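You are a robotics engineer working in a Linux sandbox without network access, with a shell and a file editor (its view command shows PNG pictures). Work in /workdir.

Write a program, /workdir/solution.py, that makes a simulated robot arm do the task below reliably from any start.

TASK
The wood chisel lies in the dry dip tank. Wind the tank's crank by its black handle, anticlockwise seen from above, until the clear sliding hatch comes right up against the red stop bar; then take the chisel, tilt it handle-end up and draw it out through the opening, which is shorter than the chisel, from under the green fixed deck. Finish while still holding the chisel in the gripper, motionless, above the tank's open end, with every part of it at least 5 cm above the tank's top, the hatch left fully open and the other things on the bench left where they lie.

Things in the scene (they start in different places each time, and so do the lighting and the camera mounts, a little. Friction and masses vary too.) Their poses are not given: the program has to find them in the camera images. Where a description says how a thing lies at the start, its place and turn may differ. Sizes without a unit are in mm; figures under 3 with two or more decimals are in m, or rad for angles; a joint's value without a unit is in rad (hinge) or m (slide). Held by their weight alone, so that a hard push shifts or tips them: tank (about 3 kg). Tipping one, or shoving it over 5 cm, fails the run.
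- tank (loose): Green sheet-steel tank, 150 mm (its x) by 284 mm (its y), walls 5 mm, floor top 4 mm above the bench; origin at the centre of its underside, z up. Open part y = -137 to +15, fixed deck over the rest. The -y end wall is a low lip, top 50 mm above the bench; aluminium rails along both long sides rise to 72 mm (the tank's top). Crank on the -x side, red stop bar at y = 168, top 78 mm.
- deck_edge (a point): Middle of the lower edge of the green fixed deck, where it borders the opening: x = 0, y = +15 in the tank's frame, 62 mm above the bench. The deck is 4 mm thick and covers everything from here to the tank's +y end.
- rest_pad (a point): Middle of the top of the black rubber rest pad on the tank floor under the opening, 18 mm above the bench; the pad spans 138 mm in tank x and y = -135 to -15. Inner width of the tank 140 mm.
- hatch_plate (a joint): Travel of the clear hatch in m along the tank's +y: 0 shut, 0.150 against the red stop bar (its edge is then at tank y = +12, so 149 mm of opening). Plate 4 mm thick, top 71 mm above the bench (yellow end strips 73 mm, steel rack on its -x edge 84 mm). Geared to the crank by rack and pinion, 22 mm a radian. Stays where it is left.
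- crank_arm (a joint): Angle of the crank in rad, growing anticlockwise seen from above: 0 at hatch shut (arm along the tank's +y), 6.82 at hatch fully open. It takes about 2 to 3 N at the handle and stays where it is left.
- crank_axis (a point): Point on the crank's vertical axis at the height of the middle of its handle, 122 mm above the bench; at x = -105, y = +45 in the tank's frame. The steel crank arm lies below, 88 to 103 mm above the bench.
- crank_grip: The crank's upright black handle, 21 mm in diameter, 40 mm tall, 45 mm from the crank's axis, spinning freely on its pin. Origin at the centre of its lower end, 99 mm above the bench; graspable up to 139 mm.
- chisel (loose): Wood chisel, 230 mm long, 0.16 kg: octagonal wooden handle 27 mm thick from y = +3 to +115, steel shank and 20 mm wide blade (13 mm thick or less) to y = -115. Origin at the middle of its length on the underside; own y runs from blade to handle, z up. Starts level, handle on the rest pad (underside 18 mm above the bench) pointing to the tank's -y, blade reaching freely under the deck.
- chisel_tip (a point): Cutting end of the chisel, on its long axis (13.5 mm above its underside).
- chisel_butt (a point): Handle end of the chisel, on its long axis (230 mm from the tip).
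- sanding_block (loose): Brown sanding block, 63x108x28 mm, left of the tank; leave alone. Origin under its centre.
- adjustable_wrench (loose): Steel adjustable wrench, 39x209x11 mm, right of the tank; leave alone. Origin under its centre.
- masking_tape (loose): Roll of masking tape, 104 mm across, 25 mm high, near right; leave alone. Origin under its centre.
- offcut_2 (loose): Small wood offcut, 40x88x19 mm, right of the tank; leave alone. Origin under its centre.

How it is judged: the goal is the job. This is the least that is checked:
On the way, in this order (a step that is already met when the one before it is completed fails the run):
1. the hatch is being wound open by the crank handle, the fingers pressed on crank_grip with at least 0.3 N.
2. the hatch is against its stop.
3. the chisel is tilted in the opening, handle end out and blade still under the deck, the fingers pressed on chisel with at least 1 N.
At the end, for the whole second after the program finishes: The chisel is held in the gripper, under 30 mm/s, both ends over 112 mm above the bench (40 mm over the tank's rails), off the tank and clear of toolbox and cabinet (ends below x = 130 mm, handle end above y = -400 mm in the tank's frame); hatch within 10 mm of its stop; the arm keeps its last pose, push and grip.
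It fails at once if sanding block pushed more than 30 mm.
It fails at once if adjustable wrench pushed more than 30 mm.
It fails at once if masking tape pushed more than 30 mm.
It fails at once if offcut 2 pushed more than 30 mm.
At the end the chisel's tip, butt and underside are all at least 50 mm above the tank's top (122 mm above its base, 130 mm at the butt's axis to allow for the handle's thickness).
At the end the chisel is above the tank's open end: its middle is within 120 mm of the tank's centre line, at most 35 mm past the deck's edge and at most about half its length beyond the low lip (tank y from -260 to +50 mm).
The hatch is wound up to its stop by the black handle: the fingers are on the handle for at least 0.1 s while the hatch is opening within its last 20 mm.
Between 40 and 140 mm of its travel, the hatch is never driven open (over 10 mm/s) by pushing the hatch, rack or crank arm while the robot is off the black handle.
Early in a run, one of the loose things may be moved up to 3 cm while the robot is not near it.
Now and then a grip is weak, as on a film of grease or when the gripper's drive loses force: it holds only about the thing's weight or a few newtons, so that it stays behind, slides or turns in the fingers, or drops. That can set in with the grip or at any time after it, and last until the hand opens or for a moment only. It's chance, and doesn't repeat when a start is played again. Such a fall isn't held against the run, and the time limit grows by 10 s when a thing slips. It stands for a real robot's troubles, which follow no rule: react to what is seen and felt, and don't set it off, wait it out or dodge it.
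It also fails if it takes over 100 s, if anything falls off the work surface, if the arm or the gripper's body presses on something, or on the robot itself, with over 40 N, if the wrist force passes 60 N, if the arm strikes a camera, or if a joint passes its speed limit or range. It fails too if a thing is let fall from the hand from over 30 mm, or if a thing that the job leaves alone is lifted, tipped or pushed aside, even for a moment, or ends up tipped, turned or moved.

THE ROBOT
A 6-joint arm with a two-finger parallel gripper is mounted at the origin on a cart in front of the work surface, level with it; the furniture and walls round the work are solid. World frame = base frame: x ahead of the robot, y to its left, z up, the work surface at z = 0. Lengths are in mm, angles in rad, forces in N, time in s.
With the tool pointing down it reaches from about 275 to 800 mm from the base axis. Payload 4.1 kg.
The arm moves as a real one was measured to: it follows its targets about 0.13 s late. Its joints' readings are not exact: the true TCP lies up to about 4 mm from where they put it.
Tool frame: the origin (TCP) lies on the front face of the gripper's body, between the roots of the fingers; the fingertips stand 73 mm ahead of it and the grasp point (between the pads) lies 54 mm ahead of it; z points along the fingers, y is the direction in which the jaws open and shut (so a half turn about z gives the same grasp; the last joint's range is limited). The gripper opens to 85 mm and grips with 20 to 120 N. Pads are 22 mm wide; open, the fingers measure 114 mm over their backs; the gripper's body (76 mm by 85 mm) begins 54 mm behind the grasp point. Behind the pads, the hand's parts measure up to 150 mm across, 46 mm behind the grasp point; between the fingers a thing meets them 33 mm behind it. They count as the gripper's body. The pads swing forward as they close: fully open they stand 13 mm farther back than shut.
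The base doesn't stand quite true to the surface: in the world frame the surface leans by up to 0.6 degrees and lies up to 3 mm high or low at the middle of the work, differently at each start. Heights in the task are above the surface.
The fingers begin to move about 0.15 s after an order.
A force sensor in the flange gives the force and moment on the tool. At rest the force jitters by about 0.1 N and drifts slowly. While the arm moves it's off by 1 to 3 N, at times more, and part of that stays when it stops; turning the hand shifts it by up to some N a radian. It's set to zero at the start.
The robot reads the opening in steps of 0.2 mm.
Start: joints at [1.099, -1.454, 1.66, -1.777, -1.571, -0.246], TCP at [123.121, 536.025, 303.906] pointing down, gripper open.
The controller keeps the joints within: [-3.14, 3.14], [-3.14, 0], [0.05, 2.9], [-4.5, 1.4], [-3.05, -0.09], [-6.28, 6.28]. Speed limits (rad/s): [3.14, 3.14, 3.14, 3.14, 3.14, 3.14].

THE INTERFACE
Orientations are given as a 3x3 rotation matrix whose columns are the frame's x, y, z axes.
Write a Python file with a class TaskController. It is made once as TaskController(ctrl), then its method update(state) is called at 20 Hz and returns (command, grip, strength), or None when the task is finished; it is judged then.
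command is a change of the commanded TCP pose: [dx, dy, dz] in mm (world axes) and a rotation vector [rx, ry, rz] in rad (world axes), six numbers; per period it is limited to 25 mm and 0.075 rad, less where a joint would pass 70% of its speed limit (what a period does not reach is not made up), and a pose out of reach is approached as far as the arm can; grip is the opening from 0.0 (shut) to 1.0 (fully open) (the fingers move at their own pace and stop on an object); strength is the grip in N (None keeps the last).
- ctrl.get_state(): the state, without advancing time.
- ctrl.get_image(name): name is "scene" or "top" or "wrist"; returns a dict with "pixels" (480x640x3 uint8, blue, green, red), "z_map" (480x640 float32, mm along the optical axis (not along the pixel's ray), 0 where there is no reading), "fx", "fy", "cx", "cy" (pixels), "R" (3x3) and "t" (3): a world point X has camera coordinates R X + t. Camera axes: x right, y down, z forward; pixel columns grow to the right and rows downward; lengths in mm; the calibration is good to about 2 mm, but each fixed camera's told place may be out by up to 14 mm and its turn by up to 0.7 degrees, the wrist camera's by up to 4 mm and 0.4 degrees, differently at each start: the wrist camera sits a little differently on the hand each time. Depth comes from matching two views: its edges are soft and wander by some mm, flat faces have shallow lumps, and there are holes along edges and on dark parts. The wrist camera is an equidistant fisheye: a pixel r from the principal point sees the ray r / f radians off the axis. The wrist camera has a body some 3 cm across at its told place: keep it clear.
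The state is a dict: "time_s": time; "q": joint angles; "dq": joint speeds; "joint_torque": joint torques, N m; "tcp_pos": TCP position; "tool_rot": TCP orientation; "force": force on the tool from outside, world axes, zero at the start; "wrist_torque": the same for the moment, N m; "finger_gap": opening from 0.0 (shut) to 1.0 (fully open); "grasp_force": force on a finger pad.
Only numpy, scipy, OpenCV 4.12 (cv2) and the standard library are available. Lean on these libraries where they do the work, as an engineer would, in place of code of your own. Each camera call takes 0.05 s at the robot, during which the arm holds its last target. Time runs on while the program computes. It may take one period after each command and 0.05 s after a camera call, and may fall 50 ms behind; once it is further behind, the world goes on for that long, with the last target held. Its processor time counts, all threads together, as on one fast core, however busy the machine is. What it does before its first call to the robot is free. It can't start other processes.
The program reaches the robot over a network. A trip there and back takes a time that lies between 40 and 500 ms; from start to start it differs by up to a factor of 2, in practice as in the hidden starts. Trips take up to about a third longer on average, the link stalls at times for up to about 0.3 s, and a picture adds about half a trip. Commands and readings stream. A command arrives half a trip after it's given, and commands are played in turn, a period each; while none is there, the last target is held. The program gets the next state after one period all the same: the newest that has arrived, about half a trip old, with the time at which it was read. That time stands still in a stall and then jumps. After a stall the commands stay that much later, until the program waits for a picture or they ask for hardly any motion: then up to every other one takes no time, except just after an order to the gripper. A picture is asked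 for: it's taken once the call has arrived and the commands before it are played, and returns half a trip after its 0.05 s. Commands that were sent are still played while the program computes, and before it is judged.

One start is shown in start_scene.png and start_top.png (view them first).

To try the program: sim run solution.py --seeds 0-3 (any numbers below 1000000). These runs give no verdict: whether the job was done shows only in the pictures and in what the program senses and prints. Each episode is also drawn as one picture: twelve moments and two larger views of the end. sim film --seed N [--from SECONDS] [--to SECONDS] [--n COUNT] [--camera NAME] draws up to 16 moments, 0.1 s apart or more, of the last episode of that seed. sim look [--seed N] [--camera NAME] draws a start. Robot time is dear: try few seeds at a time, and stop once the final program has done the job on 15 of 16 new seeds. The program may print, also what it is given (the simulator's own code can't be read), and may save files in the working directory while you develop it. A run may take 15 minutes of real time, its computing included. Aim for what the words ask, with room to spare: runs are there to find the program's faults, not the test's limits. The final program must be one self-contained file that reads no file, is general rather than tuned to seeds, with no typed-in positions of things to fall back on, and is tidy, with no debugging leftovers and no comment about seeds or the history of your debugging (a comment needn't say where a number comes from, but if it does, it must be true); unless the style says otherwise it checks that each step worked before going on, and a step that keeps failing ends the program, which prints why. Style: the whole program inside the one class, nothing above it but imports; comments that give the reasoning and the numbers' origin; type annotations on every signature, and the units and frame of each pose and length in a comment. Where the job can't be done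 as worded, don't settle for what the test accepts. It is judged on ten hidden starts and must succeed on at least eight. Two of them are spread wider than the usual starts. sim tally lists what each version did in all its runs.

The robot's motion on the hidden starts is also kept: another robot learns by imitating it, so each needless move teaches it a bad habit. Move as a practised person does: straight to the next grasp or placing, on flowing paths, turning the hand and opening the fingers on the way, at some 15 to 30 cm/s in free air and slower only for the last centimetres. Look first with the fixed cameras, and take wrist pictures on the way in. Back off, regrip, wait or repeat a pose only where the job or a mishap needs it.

View /workdir/start_scene.png

View /workdir/start_top.png

```bash
cd /workdir; ls -la; sim --help; sim run --help; sim film --help; sim look --help; nproc; python3 -V
```

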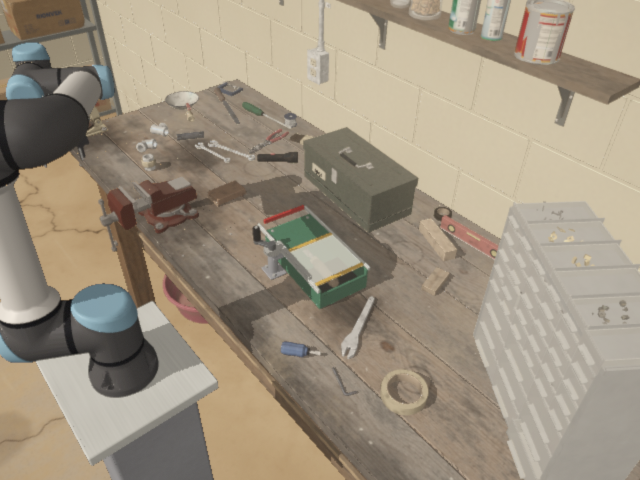

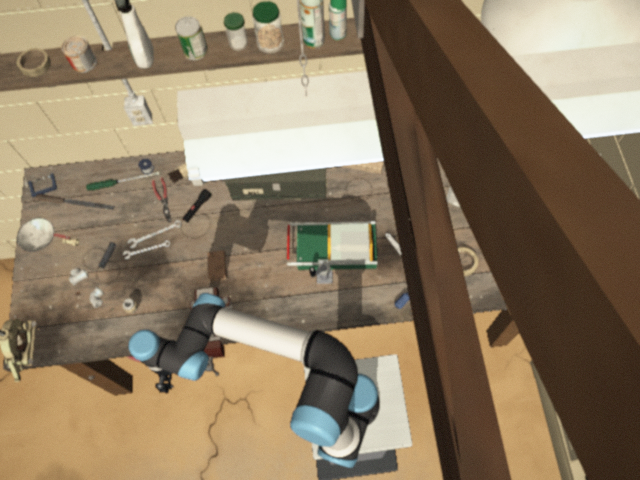

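```text
total 872
drwxr-xr-x  3 agent agent   4096 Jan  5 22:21 .
drwxr-xr-x 23 root  root    4096 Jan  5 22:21 ..
drwxr-xr-x  2 agent agent   4096 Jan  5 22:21 pics
-rw-r--r--  1 agent agent 382256 Jan  1  1970 start_scene.png
-rw-r--r--  1 agent agent 492126 Jan  1  1970 start_top.png
usage: sim [-h] {run,look,film,tally} ...

positional arguments:
  {run,look,film,tally}

options:
  -h, --help            show this help message and exit
usage: sim run [-h] [--seeds SEEDS] [--film] program

positional arguments:
  program

options:
  -h, --help     show this help message and exit
  --seeds SEEDS
  --film
usage: sim film [-h] [--seed SEED] [--from START] [--to STOP] [--n N]
                [--camera CAMERA]

options:
  -h, --help       show this help message and exit
  --seed SEED
  --from START
  --to STOP
  --n N
  --camera CAMERA
usage: sim look [-h] [--seed SEED] [--camera CAMERA]

options:
  -h, --help       show this help message and exit
  --seed SEED
  --camera CAMERA
4
Python 3.13.15
```

```bash
cd /workdir; mkdir -p d; cat > grab.py <<'E'
import numpy as np, pickle, time
class TaskController:
    def __init__(s, ctrl):
        s.c=ctrl
    def update(s, st):
        d={n:s.c.get_image(n) for n in ("scene","top","wrist")}
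        d['st']=st
        print(st, s.c.get_state()['time_s'])
        for n in ("scene","top","wrist"):
            print(n,{k:v for k,v in d[n].items() if k not in('pixels','z_map')}, -d[n]['R'].T@d[n]['t'])
        pickle.dump(d,open('/workdir/d/g_%d.pkl'%int(time.time()*1000),'wb'))
        return None
E
time sim run grab.py --seeds 0-5; ls d pics
```

```text
seed 0: ran (2.68 s)
  peaks (forces smoothed over 0.04 s; joint_speed as a share of its limit): {'wrist_N': 0.02, 'joint_speed': 0.0}
  printed:
    {'time_s': 0.0, 'q': array([ 1.098888, -1.4535  ,  1.66002 , -1.777296, -1.5708  , -0.24612 ]), 'dq': array([ 6.82096961e-04, -5.65868306e-04, -2.52368956e-03, -7.45842126e-05,
           -2.40724767e-03, -1.79258948e-04]), 'joint_torque': array([ 1.30743270e-02, -2.81642075e+01, -2.26191838e+01, -2.52435118e+00,
           -3.94321011e-03,  8.04121182e-03]), 'tcp_pos': array([123.12443668, 536.017458  , 303.89605393]), 'tool_rot': array([[ 2.23874749e-01,  9.74617923e-01, -5.96856129e-06],
           [ 9.74617923e-01, -2.23874749e-01, -1.97749160e-05],
           [-2.06091977e-05, -1.38996246e-06, -1.00000000e+00]]), 'force': array([0., 0., 0.]), 'wrist_torque': array([-3.44680031e-05, -4.84975816e-04,  2.93366915e-04]), 'grasp_force': 0.0, 'finger_gap': 1.0011475409836064} 1.2333
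    scene {'fx': 557.5984681544007, 'fy': 557.5984681544007, 'cx': 321.6547624027472, 'cy': 234.3447295525525, 'R': array([[ 0.76221208, -0.64633655, -0.03580232],
           [-0.42920442, -0.46320152, -0.77538888],
           [ 0.48457848,  0.60637729, -0.6304683 ]]), 't': array([-433.54914669,  312.93118279, 1268.68609918])} [-150.01014141 -904.57089662 1026.9876613 ]
    top {'fx': 606.0986604336216, 'fy': 606.0986604336216, 'cx': 337.5753406236485, 'cy': 235.2144947144152, 'R': array([[-0.12237846, -0.99247834, -0.00320403],
           [-0.89874656,  0.11218917, -0.42387287],
           [ 0.4210441 , -0.0489933 , -0.90571603]]), 't': array([  78.31063079,  569.27456399, 1967.97505984])} [-307.38720009  110.27274644 2023.9775075 ]
    wrist {'fx': 371.64829954431775, 'fy': 371.64829954431775, 'cx': 312.75539517786353, 'cy': 237.40913090364936, 'R': array([[ 9.74590887e-01, -2.23990565e-01,  9.11413429e-04],
           [-2.12665462e-01, -9.24022096e-01,  3.17736633e-01],
           [-7.03278417e-02, -3.09857053e-01, -9.48178570e-01]]), 't': array([ 12.05024521, 479.66388296, 553.95590658])} [129.22240521 617.56631228 372.8313498 ]
seed 1: ran (3.0 s)
  peaks (forces smoothed over 0.04 s; joint_speed as a share of its limit): {'wrist_N': 0.02, 'joint_speed': 0.0}
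  printed:
    {'time_s': 0.0, 'q': array([ 1.0989  , -1.4535  ,  1.659996, -1.777308, -1.5708  , -0.246096]), 'dq': array([-3.79366659e-04,  5.53084709e-04, -1.73452738e-03,  6.04920160e-06,
            2.08476367e-03,  1.24540713e-03]), 'joint_torque': array([-2.55037936e-01, -2.78345379e+01, -2.26635911e+01, -2.53615381e+00,
            1.08518806e-02,  1.87119410e-02]), 'tcp_pos': array([123.12216741, 536.02709243, 303.90886202]), 'tool_rot': array([[ 2.23886444e-01,  9.74615237e-01,  1.03964183e-05],
           [ 9.74615237e-01, -2.23886445e-01,  1.22904955e-05],
           [ 1.43061213e-05,  7.38083234e-06, -1.00000000e+00]]), 'force': array([0., 0., 0.]), 'wrist_torque': array([0.00562115, 0.00374721, 0.00211811]), 'grasp_force': 0.0, 'finger_gap': 1.0011475409836064} 1.5333
    scene {'fx': 557.5984681544007, 'fy': 557.5984681544007, 'cx': 321.6547624027472, 'cy': 234.3447295525525, 'R': array([[ 0.77103091, -0.63671664, -0.01016209],
           [-0.40920809, -0.48317654, -0.77400851],
           [ 0.48791401,  0.60094289, -0.63309364]]), 't': array([-454.17997536,  323.54549479, 1239.22418657])} [-122.05061239 -877.55732099 1030.35650052]
    top {'fx': 606.0986604336216, 'fy': 606.0986604336216, 'cx': 337.5753406236485, 'cy': 235.2144947144152, 'R': array([[-0.15317276, -0.98809495, -0.0143689 ],
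           [-0.90295071,  0.14585227, -0.40423648],
           [ 0.40151977, -0.04894361, -0.91454163]]), 't': array([  96.44418196,  526.53650277, 1970.99999051])} [-301.18632686  114.96732192 2016.79261278]
    wrist {'fx': 371.64829954431775, 'fy': 371.64829954431775, 'cx': 312.75539517786353, 'cy': 237.40913090364936, 'R': array([[ 9.74590892e-01, -2.23990542e-01,  9.11281776e-04],
           [-2.12665395e-01, -9.24022092e-01,  3.17736688e-01],
           [-7.03279685e-02, -3.09857080e-01, -9.48178552e-01]]), 't': array([ 12.05496086, 479.66367908, 553.95847664])} [129.21798523 617.56798943 372.83381241]
seed 2: ran (2.35 s)
  peaks (forces smoothed over 0.04 s; joint_speed as a share of its limit): {'wrist_N': 0.02, 'joint_speed': 0.0}
  printed:
    {'time_s': 0.0, 'q': array([ 1.098912, -1.4535  ,  1.660008, -1.777296, -1.570812, -0.246084]), 'dq': array([-0.00058314, -0.00077795,  0.00102885,  0.00122887,  0.00097564,
           -0.00148849]), 'joint_torque': array([ 7.85969798e-02, -2.82891930e+01, -2.26078071e+01, -2.52123695e+00,
           -6.60384188e-04, -1.44862827e-02]), 'tcp_pos': array([123.11525227, 536.02232293, 303.90185797]), 'tool_rot': array([[ 2.23886444e-01,  9.74615237e-01,  1.01752590e-05],
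           [ 9.74615237e-01, -2.23886444e-01, -1.45412852e-05],
           [-1.18940556e-05,  1.31725591e-05, -1.00000000e+00]]), 'force': array([0., 0., 0.]), 'wrist_torque': array([-8.62909607e-05,  8.16629629e-04,  6.15815056e-04]), 'grasp_force': 0.0, 'finger_gap': 1.0011475409836064} 0.9417
    scene {'fx': 557.5984681544007, 'fy': 557.5984681544007, 'cx': 321.6547624027472, 'cy': 234.3447295525525, 'R': array([[ 0.77472738, -0.6322819 , -0.0041337 ],
           [-0.39972722, -0.48469454, -0.77800344],
           [ 0.48991392,  0.60439291, -0.62824642]]), 't': array([-441.35513758,  295.15083414, 1263.76331416])} [-159.22550514 -899.81246145 1021.75870895]
    top {'fx': 606.0986604336216, 'fy': 606.0986604336216, 'cx': 337.5753406236485, 'cy': 235.2144947144152, 'R': array([[-0.14384766, -0.98931889, -0.02357916],
           [-0.89479135,  0.14020639, -0.42389929],
           [ 0.42267753, -0.03987849, -0.90540235]]), 't': array([  88.40481922,  561.25092853, 1994.64757342])} [-328.17339781   88.31313253 2045.9569816 ]
    wrist {'fx': 371.64829954431775, 'fy': 371.64829954431775, 'cx': 312.75539517786353, 'cy': 237.40913090364936, 'R': array([[ 9.74590945e-01, -2.23990309e-01,  9.11370771e-04],
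           [-2.12665213e-01, -9.24022183e-01,  3.17736545e-01],
           [-7.03277802e-02, -3.09856977e-01, -9.48178600e-01]]), 't': array([ 12.0551774 , 479.65676465, 553.96228497])} [129.21637894 617.56281263 372.83971384]
seed 3: ran (2.47 s)
  peaks (forces smoothed over 0.04 s; joint_speed as a share of its limit): {'wrist_N': 0.03, 'joint_speed': 0.0}
  printed:
    {'time_s': 0.0, 'q': array([ 1.0989  , -1.4535  ,  1.659996, -1.777296, -1.570788, -0.246096]), 'dq': array([-1.25371293e-03,  6.99453352e-04,  6.80108256e-05,  1.72588135e-03,
           -6.54527364e-04, -6.89050543e-04]), 'joint_torque': array([ 3.20291135e-01, -2.83233443e+01, -2.26101009e+01, -2.49810867e+00,
            2.37981146e-02, -2.90240885e-03]), 'tcp_pos': array([123.11892582, 536.02604154, 303.90766201]), 'tool_rot': array([[ 2.23886444e-01,  9.74615237e-01, -5.74699018e-06],
           [ 9.74615237e-01, -2.23886444e-01,  7.05691525e-06],
           [ 5.59110393e-06, -7.18105186e-06, -1.00000000e+00]]), 'force': array([0., 0., 0.]), 'wrist_torque': array([-0.00442522,  0.00069311,  0.00337345]), 'grasp_force': 0.0, 'finger_gap': 1.0011475409836064} 1.0583
    scene {'fx': 557.5984681544007, 'fy': 557.5984681544007, 'cx': 321.6547624027472, 'cy': 234.3447295525525, 'R': array([[ 0.79292031, -0.60858819,  0.02996324],
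           [-0.36342791, -0.51182985, -0.77842813],
           [ 0.48907825,  0.606342  , -0.62701822]]), 't': array([-444.24445892,  287.98725696, 1252.11860926])} [-155.47091401 -882.17355731 1022.58956614]
    top {'fx': 606.0986604336216, 'fy': 606.0986604336216, 'cx': 337.5753406236485, 'cy': 235.2144947144152, 'R': array([[-0.12112864, -0.99263618, -0.00112635],
           [-0.89895724,  0.11017832, -0.42395355],
           [ 0.42095573, -0.05034037, -0.90568323]]), 't': array([  58.27083753,  552.78083348, 1982.265451  ])} [-330.46140157   96.72526355 2029.72361273]
    wrist {'fx': 371.64829954431775, 'fy': 371.64829954431775, 'cx': 312.75539517786353, 'cy': 237.40913090364936, 'R': array([[ 9.74590920e-01, -2.23990417e-01,  9.11426189e-04],
           [-2.12665332e-01, -9.24022154e-01,  3.17736551e-01],
           [-7.03277646e-02, -3.09856986e-01, -9.48178598e-01]]), 't': array([ 12.05131149, 479.66298271, 553.95693067])} [129.22114116 617.56602586 372.83266021]
seed 4: ran (2.34 s)
  peaks (forces smoothed over 0.04 s; joint_speed as a share of its limit): {'wrist_N': 0.02, 'joint_speed': 0.0}
  printed:
    {'time_s': 0.0, 'q': array([ 1.0989  , -1.4535  ,  1.660008, -1.777296, -1.5708  , -0.246096]), 'dq': array([-0.00043043,  0.00030813, -0.00089443, -0.00058606, -0.00167554,
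            0.00058468]), 'joint_torque': array([-1.86811944e-01, -2.78692973e+01, -2.26793579e+01, -2.53148588e+00,
           -2.31267961e-02, -1.09700891e-02]), 'tcp_pos': array([123.11953828, 536.02194085, 303.90185795]), 'tool_rot': array([[ 2.23886444e-01,  9.74615237e-01, -5.13409897e-07],
           [ 9.74615237e-01, -2.23886444e-01, -9.08649323e-06],
           [-8.97078027e-06,  1.53396555e-06, -1.00000000e+00]]), 'force': array([0., 0., 0.]), 'wrist_torque': array([ 0.000785  , -0.00146821,  0.0068705 ]), 'grasp_force': 0.0, 'finger_gap': 1.0011475409836064} 0.95
    scene {'fx': 557.5984681544007, 'fy': 557.5984681544007, 'cx': 321.6547624027472, 'cy': 234.3447295525525, 'R': array([[ 0.77303147, -0.63436027, -0.00306405],
           [-0.41802887, -0.50576509, -0.75462145],
           [ 0.47715218,  0.58462699, -0.65615324]]), 't': array([-444.85197682,  305.92421527, 1268.31442106])} [-133.40925618 -868.96147835 1061.70254636]
    top {'fx': 606.0986604336216, 'fy': 606.0986604336216, 'cx': 337.5753406236485, 'cy': 235.2144947144152, 'R': array([[-0.16340937, -0.98650776, -0.0099904 ],
           [-0.89471304,  0.1524556 , -0.41981646],
           [ 0.41567529, -0.0596634 , -0.90755404]]), 't': array([  83.60213973,  556.26492069, 1957.30734005])} [-302.2454494   114.44806673 2010.72656807]
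    wrist {'fx': 371.64829954431775, 'fy': 371.64829954431775, 'cx': 312.75539517786353, 'cy': 237.40913090364936, 'R': array([[ 9.74590891e-01, -2.23990546e-01,  9.11560924e-04],
           [-2.12665494e-01, -9.24022114e-01,  3.17736557e-01],
           [-7.03276822e-02, -3.09857011e-01, -9.48178596e-01]]), 't': array([ 12.05684712, 479.66535915, 553.95890877])} [129.2164235  617.57007105 372.83377015]
seed 5: ran (2.42 s)
  peaks (forces smoothed over 0.04 s; joint_speed as a share of its limit): {'wrist_N': 0.02, 'joint_speed': 0.0}
  printed:
    {'time_s': 0.0, 'q': array([ 1.0989  , -1.4535  ,  1.660008, -1.777308, -1.570788, -0.246108]), 'dq': array([ 4.33377702e-04,  1.84586079e-03, -1.43684362e-03, -8.61377630e-04,
            1.75005982e-04, -4.98310923e-05]), 'joint_torque': array([ 1.65339783e-02, -2.83632582e+01, -2.26285373e+01, -2.50286663e+00,
           -2.79036726e-02,  9.33844372e-03]), 'tcp_pos': array([123.11848738, 536.02518245, 303.90305795]), 'tool_rot': array([[ 2.23874749e-01,  9.74617923e-01, -5.74699018e-06],
           [ 9.74617923e-01, -2.23874749e-01,  7.05691525e-06],
           [ 5.59119010e-06, -7.18098477e-06, -1.00000000e+00]]), 'force': array([0., 0., 0.]), 'wrist_torque': array([-0.0066121 , -0.00232555, -0.0005641 ]), 'grasp_force': 0.0, 'finger_gap': 1.0011475409836064} 1.0
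    scene {'fx': 557.5984681544007, 'fy': 557.5984681544007, 'cx': 321.6547624027472, 'cy': 234.3447295525525, 'R': array([[ 0.76211987, -0.64722222, -0.01663415],
           [-0.41207537, -0.46509196, -0.78350709],
           [ 0.49936679,  0.60398085, -0.62116016]]), 't': array([-443.16597748,  334.02584845, 1230.90040224])} [-139.28135652 -874.91440044 1018.92622249]
    top {'fx': 606.0986604336216, 'fy': 606.0986604336216, 'cx': 337.5753406236485, 'cy': 235.2144947144152, 'R': array([[-0.14396677, -0.98946404, -0.01531309],
           [-0.89350632,  0.13662505, -0.42776167],
           [ 0.42534694, -0.04790112, -0.90376184]]), 't': array([  73.8752304 ,  557.17771767, 1987.06788657])} [-336.71585437   92.15522944 2035.3066579 ]
    wrist {'fx': 371.64829954431775, 'fy': 371.64829954431775, 'cx': 312.75539517786353, 'cy': 237.40913090364936, 'R': array([[ 9.74590911e-01, -2.23990458e-01,  9.11362110e-04],
           [-2.12665337e-01, -9.24022092e-01,  3.17736727e-01],
           [-7.03278762e-02, -3.09857141e-01, -9.48178539e-01]]), 't': array([ 12.05210534, 479.65692203, 553.96039132])} [129.21938661 617.56173242 372.83775026]
6 run
d:
g_1799187861766.pkl
g_1799187861829.pkl
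g_1799187862044.pkl
g_1799187862345.pkl
g_1799187867498.pkl
g_1799187867618.pkl

pics:

real	0m14.286s
user	0m0.026s
sys	0m0.000s
```

```bash
cd /workdir; cat > util.py <<'E'
import numpy as np, cv2, pickle, glob
def cloud(im, fish=False):
    v,u=np.mgrid[:480,:640]
    a=(u-im['cx'])/im['fx']; b=(v-im['cy'])/im['fy']
    if fish:
        r=np.hypot(a,b)+1e-9; s=np.tan(r)/r; a=a*s;b=b*s
    z=im['z_map']
    P=np.stack([a*z,b*z,z],-1)
    return (P-im['t'])@im['R']
def hm(im,fish=False,lo=-10,hi=150):
    P=cloud(im,fish)
    h=cv2.applyColorMap(np.clip((P[...,2]-lo)/(hi-lo)*255,0,255).astype(np.uint8),cv2.COLORMAP_TURBO)
    h[im['z_map']==0]=0
    return h
E
cat > v.py <<'E'
from util import *
rows=[]
for f in sorted(glob.glob('d/g_*')):
    d=pickle.load(open(f,'rb'))
    r=[]
    for n,(x,y,w) in (('scene',(210,160,200)),('top',(255,175,150))):
        for I in (d[n]['pixels'],hm(d[n])):
            r.append(cv2.resize(I[y:y+w,x:x+w],(400,400),interpolation=cv2.INTER_CUBIC))
    rows.append(np.hstack(r))
cv2.imwrite('a.png',np.vstack(rows[:3]));cv2.imwrite('b.png',np.vstack(rows[3:]))
cv2.imwrite('c.png',np.hstack([d['wrist']['pixels'],hm(d['wrist'],True)]))
E
python3 v.py
```

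View /workdir/a.png

View /workdir/b.png

View /workdir/c.png

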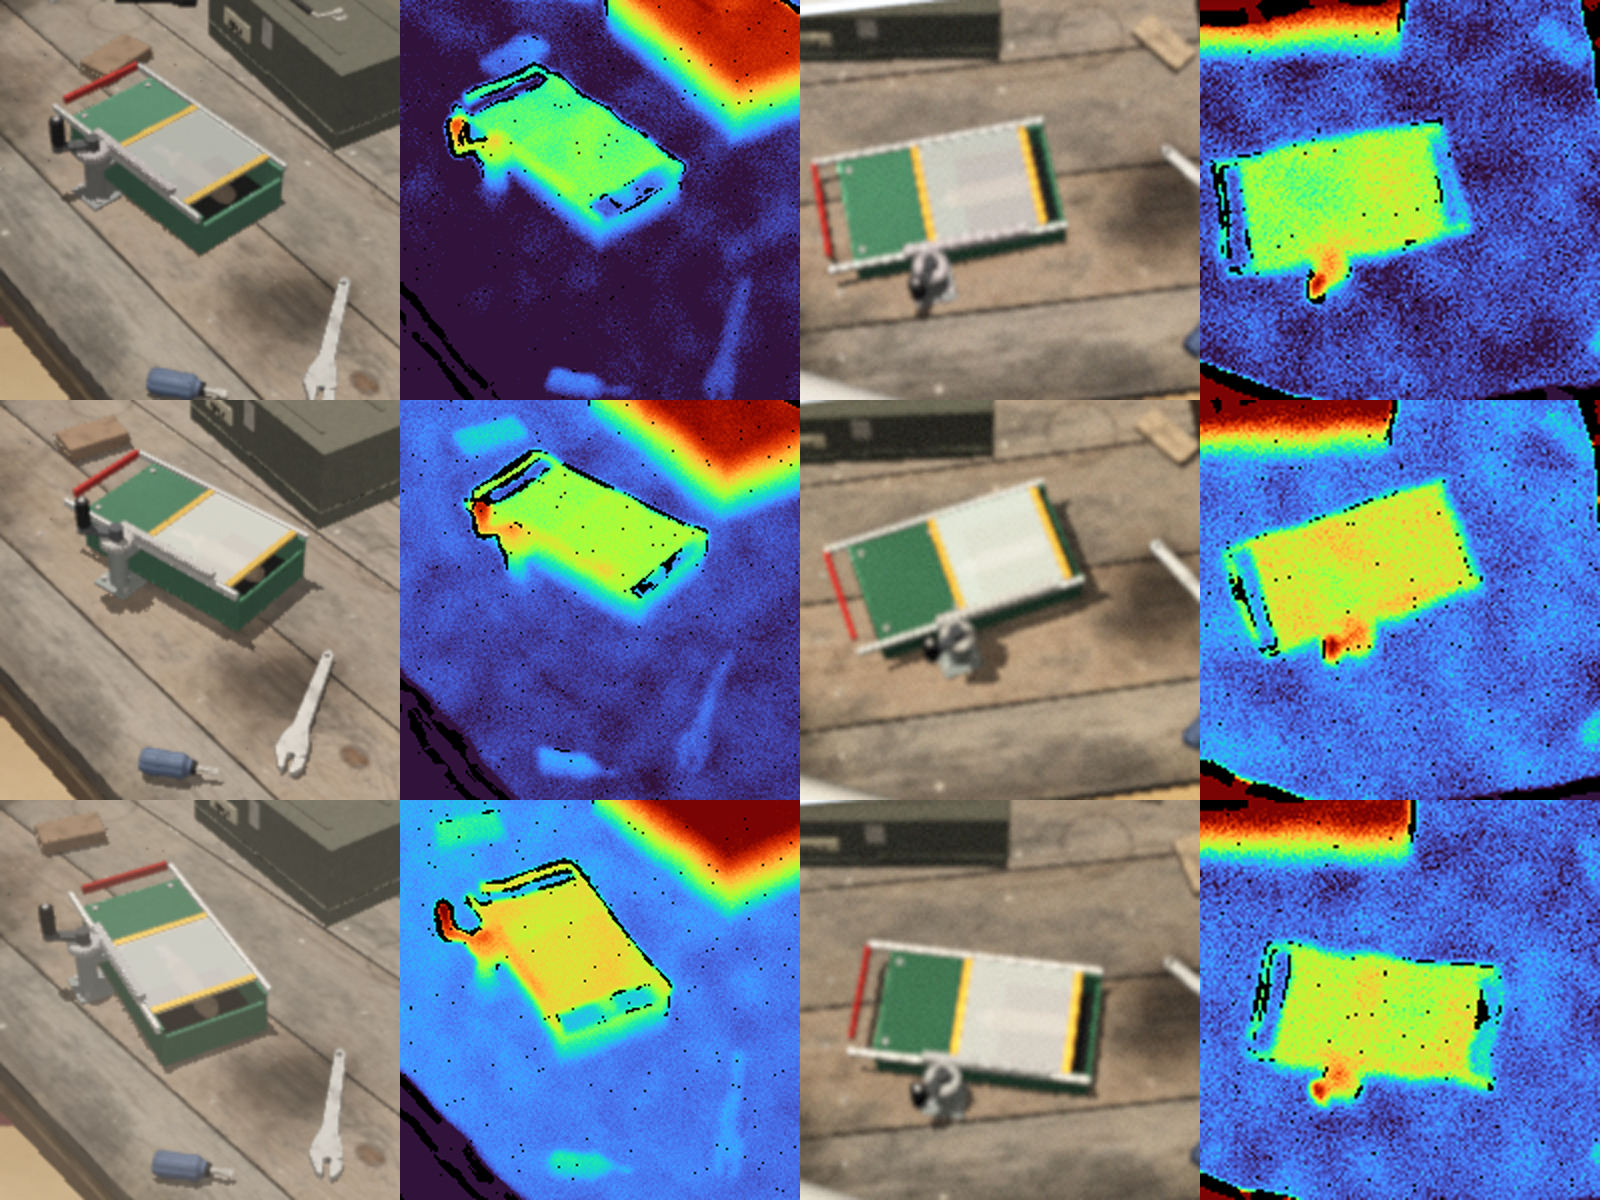

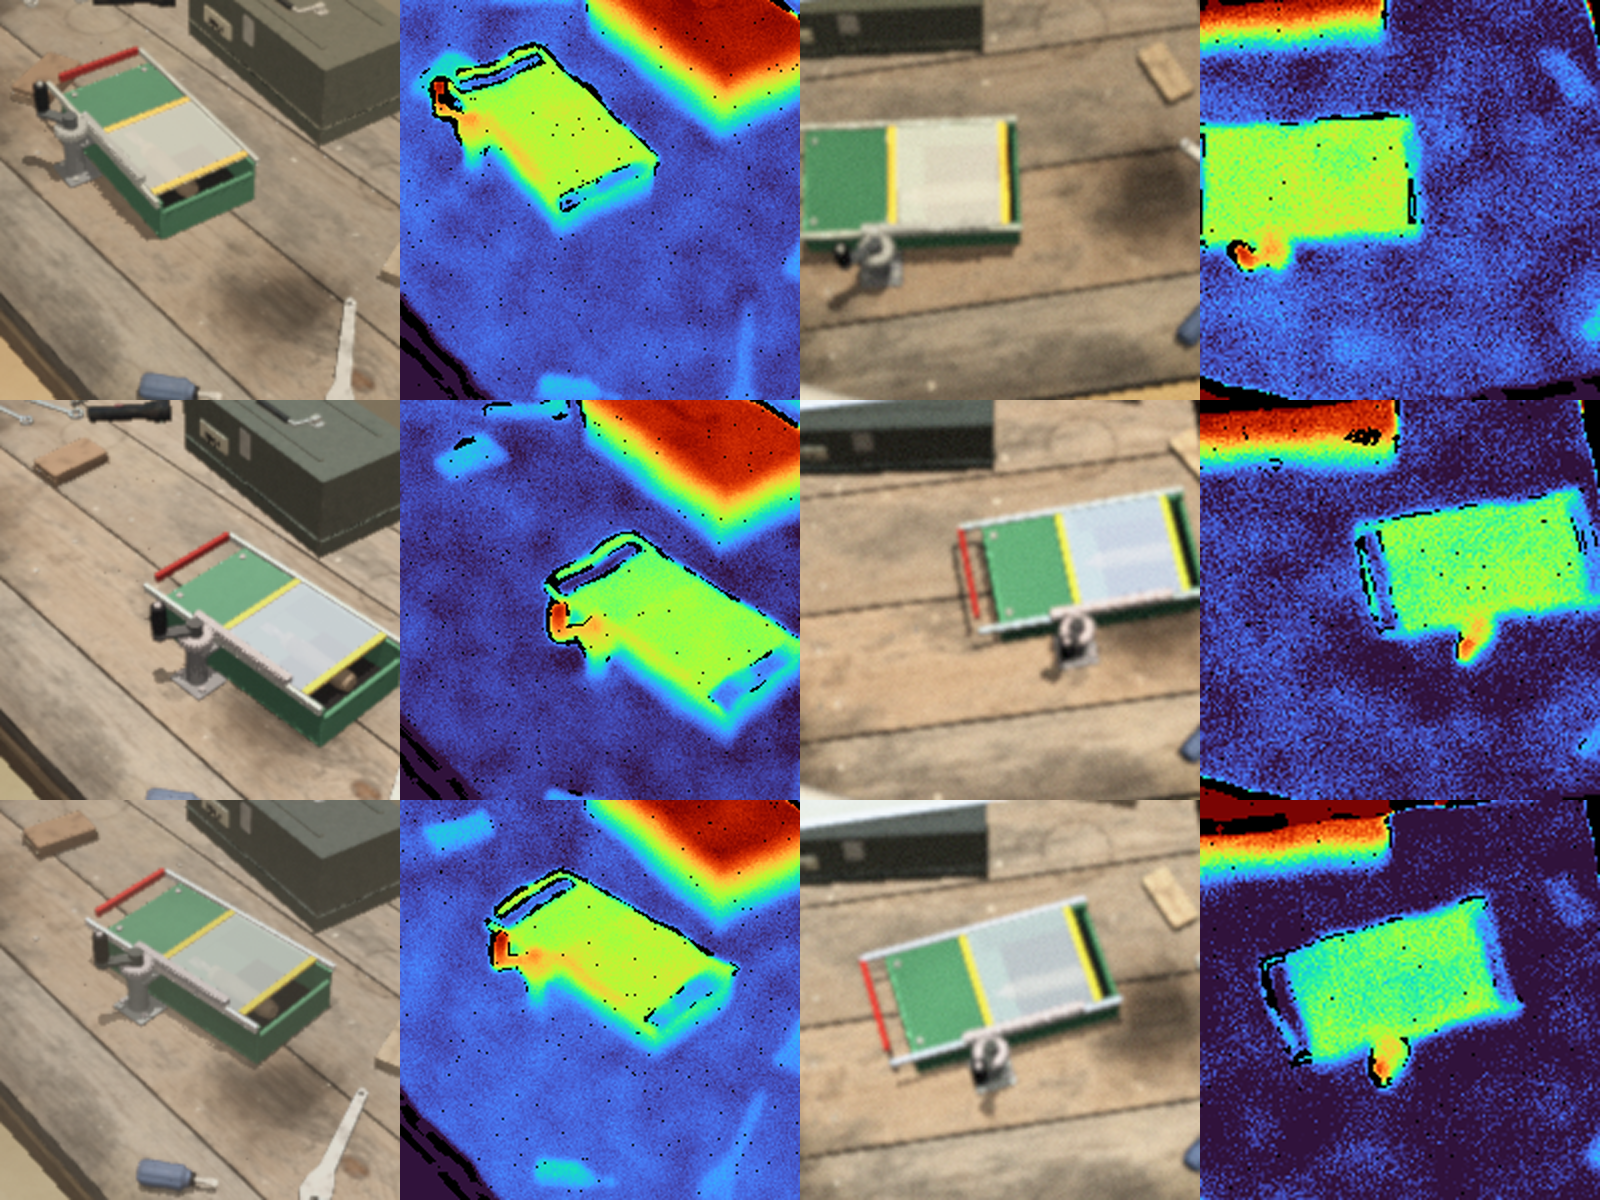

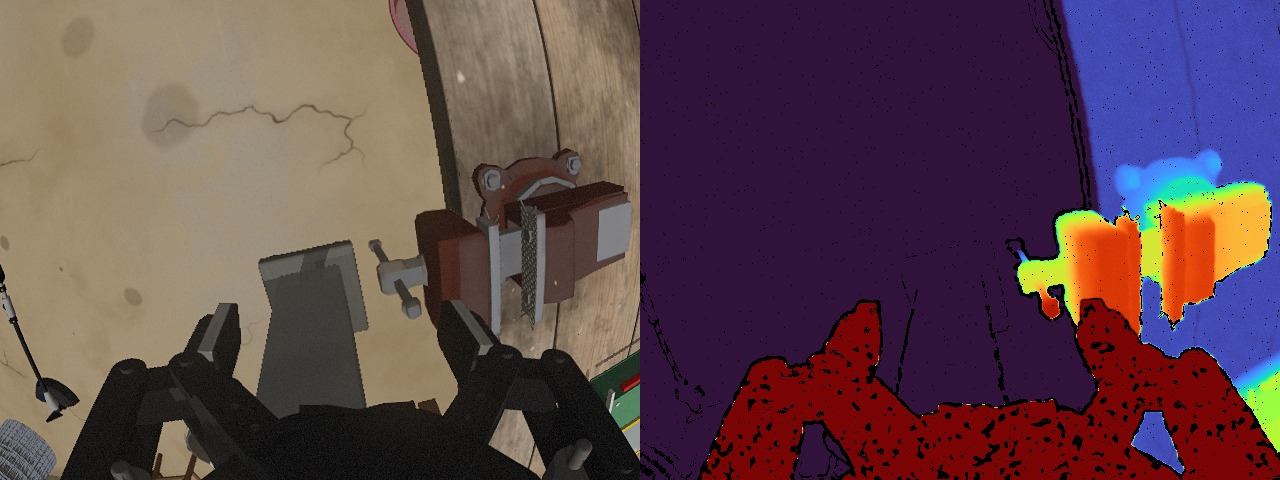

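```bash
cd /workdir; cat > v2.py <<'E'
from util import *
import time
def masks(I):
    h,s,v=cv2.split(cv2.cvtColor(I,cv2.COLOR_BGR2HSV))
    return (h>55)&(h<90)&(s>70)&(v>35), (h>17)&(h<36)&(s>120)&(v>120), ((h<7)|(h>172))&(s>130)&(v>70)
rows=[]
for f in sorted(glob.glob('d/g_*')):
    d=pickle.load(open(f,'rb'))
    r=[]
    for n in ('scene','top'):
        im=d[n];P=cloud(im);g,y,rd=masks(im['pixels'])
        ok=(im['z_map']>0)&(abs(P[...,2]-50)<70)
        k,lab,stt,_=cv2.connectedComponentsWithStats((g&ok).astype(np.uint8))
        c=np.median(P[lab==1+np.argmax(stt[1:,4])],0)
        near=np.linalg.norm(P[...,:2]-c[:2],axis=-1)<330
        print(n,c.round(),np.median(P[near&ok&y],0).round(),np.median(P[near&ok&rd],0).round(),(near&ok&y).sum(),(near&ok&rd).sum())
        o=im['pixels']//3; o[g]=(0,255,0);o[y]=(0,255,255);o[rd]=(0,0,255)
        r.append(o[120:380,200:460])
    rows.append(np.vstack(r))
cv2.imwrite('a.png',np.hstack(rows))
E
python3 v2.py
cat > grab2.py <<'E'
import numpy as np, pickle, time, cv2
from scipy.spatial.transform import Rotation as Ro
def cloud(im):
    v,u=np.mgrid[:480,:640]
    a=(u-im['cx'])/im['fx']; b=(v-im['cy'])/im['fy']
    z=im['z_map']
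    return (np.stack([a*z,b*z,z],-1)-im['t'])@im['R']
def masks(I):
    h,s,v=cv2.split(cv2.cvtColor(I,cv2.COLOR_BGR2HSV))
    return (h>55)&(h<90)&(s>70)&(v>35), (h>17)&(h<36)&(s>120)&(v>120), ((h<7)|(h>172))&(s>130)&(v>70)
class TaskController:
    def __init__(s, ctrl):
        s.c=ctrl; s.g=s.run()
    def update(s, st):
        s.st=st
        return next(s.g,None)
    def move(s,p,R,T,g=0.6):
        n=int(T*20);u=np.linspace(0,1,n+1);u=u*u*(3-2*u)
        dp=p-s.p;dr=Ro.from_matrix(R@s.R.T).as_rotvec()
        for d in np.diff(u): yield np.r_[dp*d,dr*d],g,20
        s.p=p;s.R=R
        for i in range(5): yield np.zeros(6),g,20
    def run(s):
        s.p=s.st['tcp_pos'];s.R=s.st['tool_rot']
        im=s.c.get_image('scene');P=cloud(im);g,y,rd=masks(im['pixels'])
        ok=(im['z_map']>0)&(abs(P[...,2]-50)<70)
        k,lab,stt,_=cv2.connectedComponentsWithStats((g&ok).astype(np.uint8))
        c=np.median(P[lab==1+np.argmax(stt[1:,4])],0)
        near=(np.linalg.norm(P[...,:2]-c[:2],axis=-1)<250)&ok
        Y=P[near&y].mean(0)
        near=(np.linalg.norm(P[...,:2]-Y[:2],axis=-1)<250)&ok
        Rd=np.median(P[near&rd],0)
        ey=Rd-Y;ey[2]=0;ey/=np.linalg.norm(ey);ex=np.cross(ey,[0,0,1]);o=Rd-168*ey;o[2]=0
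        print(o,ey)
        R=np.c_[ey,ex,[0,0,-1]]
        d={'o':o,'ey':ey,'scene':im}
        yield from s.move(o-125*ex+80*ey+[0,0,250],R,3)
        d['w1']=s.c.get_image('wrist');d['s1']=s.c.get_state()
        yield from s.move(o-60*ey+[0,0,210],R,1.5)
        d['w2']=s.c.get_image('wrist');d['s2']=s.c.get_state()
        print(s.p-d['s2']['tcp_pos'],d['s2']['finger_gap'],d['s2']['force'])
        pickle.dump(d,open('/workdir/d/h_%d.pkl'%int(time.time()*1000),'wb'))
E
sim run grab2.py --seeds 0-3
cat > v.py <<'E'
from util import *
rows=[]
for f in sorted(glob.glob('d/h_*')):
    d=pickle.load(open(f,'rb'))
    rows.append(np.hstack([d['w1']['pixels'],hm(d['w1'],True),d['w2']['pixels']]))
cv2.imwrite('b.png',np.vstack(rows))
E
python3 v.py
```

View /workdir/a.png

View /workdir/b.png

```text
scene [508. -20.  20.] [558.   1.  60.] [527. 286.  50.] 237 98
top [545. 179.  65.] [559. -17.  63.] [539. 259.  40.] 212 34
scene [536. -31.  33.] [600. -20.  70.] [545. 265.  69.] 237 82
top [588. 163.  82.] [614. -30.  81.] [574. 248.  59.] 205 67
scene [499. 171.  91.] [517. -37.  84.] [578. 230.  83.] 220 101
top [554. 146.  77.] [521.  74.  79.] [588. 220.  50.] 217 57
scene [530.   1.  34.] [570.  22.  74.] [585. 314.  71.] 249 75
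top [567. 244.  69.] [554. 172.  70.] [579. 331.  49.] 206 81
scene [ 523. -227.   28.] [ 590. -211.   66.] [589.  72.  62.] 236 135
top [583. -16.  61.] [ 587. -220.   54.] [582.  60.  37.] 155 64
scene [627. 121.  71.] [588. -81.  74.] [560. 199.  70.] 212 106
top [567. 107.  55.] [594. -91.  50.] [550. 184.  19.] 185 41
seed 0: ran (7.7 s)
  peaks (forces smoothed over 0.04 s; joint_speed as a share of its limit): {'wrist_N': 0.53, 'joint_speed': 0.17}
  printed:
    [530.7859743   66.70297245   0.        ] [0.28408302 0.95879969 0.        ]
    [ 0.00854604 -0.00399989 -0.01019694] 0.5996721311475409 [ 0.1707465   0.55278637 -0.23862955]
seed 1: ran (8.03 s)
  peaks (forces smoothed over 0.04 s; joint_speed as a share of its limit): {'wrist_N': 0.59, 'joint_speed': 0.17}
  printed:
    [575.32819558 145.45473258   0.        ] [0.09322233 0.99564532 0.        ]
    [0.00189519 0.00269669 0.0053572 ] 0.5996721311475409 [ 0.15935041  0.55041934 -0.05271433]
seed 2: ran (7.39 s)
  peaks (forces smoothed over 0.04 s; joint_speed as a share of its limit): {'wrist_N': 0.53, 'joint_speed': 0.26}
  printed:
    [585.44618978  97.49907663   0.        ] [-0.23292199  0.97249542  0.        ]
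    [ 0.00069931 -0.0036618  -0.0008004 ] 0.5996721311475409 [-0.21676502  0.46093858  0.47076036]
seed 3: ran (7.51 s)
  peaks (forces smoothed over 0.04 s; joint_speed as a share of its limit): {'wrist_N': 0.54, 'joint_speed': 0.22}
  printed:
    [551.02696445 118.87557148   0.        ] [-0.12053716  0.99270882  0.        ]
    [0.00906063 0.0007661  0.01986219] 0.5996721311475409 [-0.59515033  0.17760203 -0.62474151]
seed 0 drawn, picture: /workdir/pics/film_10_0.png
seed 1 drawn, picture: /workdir/pics/film_10_1.png
seed 2 drawn, picture: /workdir/pics/film_10_2.png
seed 3 drawn, picture: /workdir/pics/film_10_3.png
4 run
```

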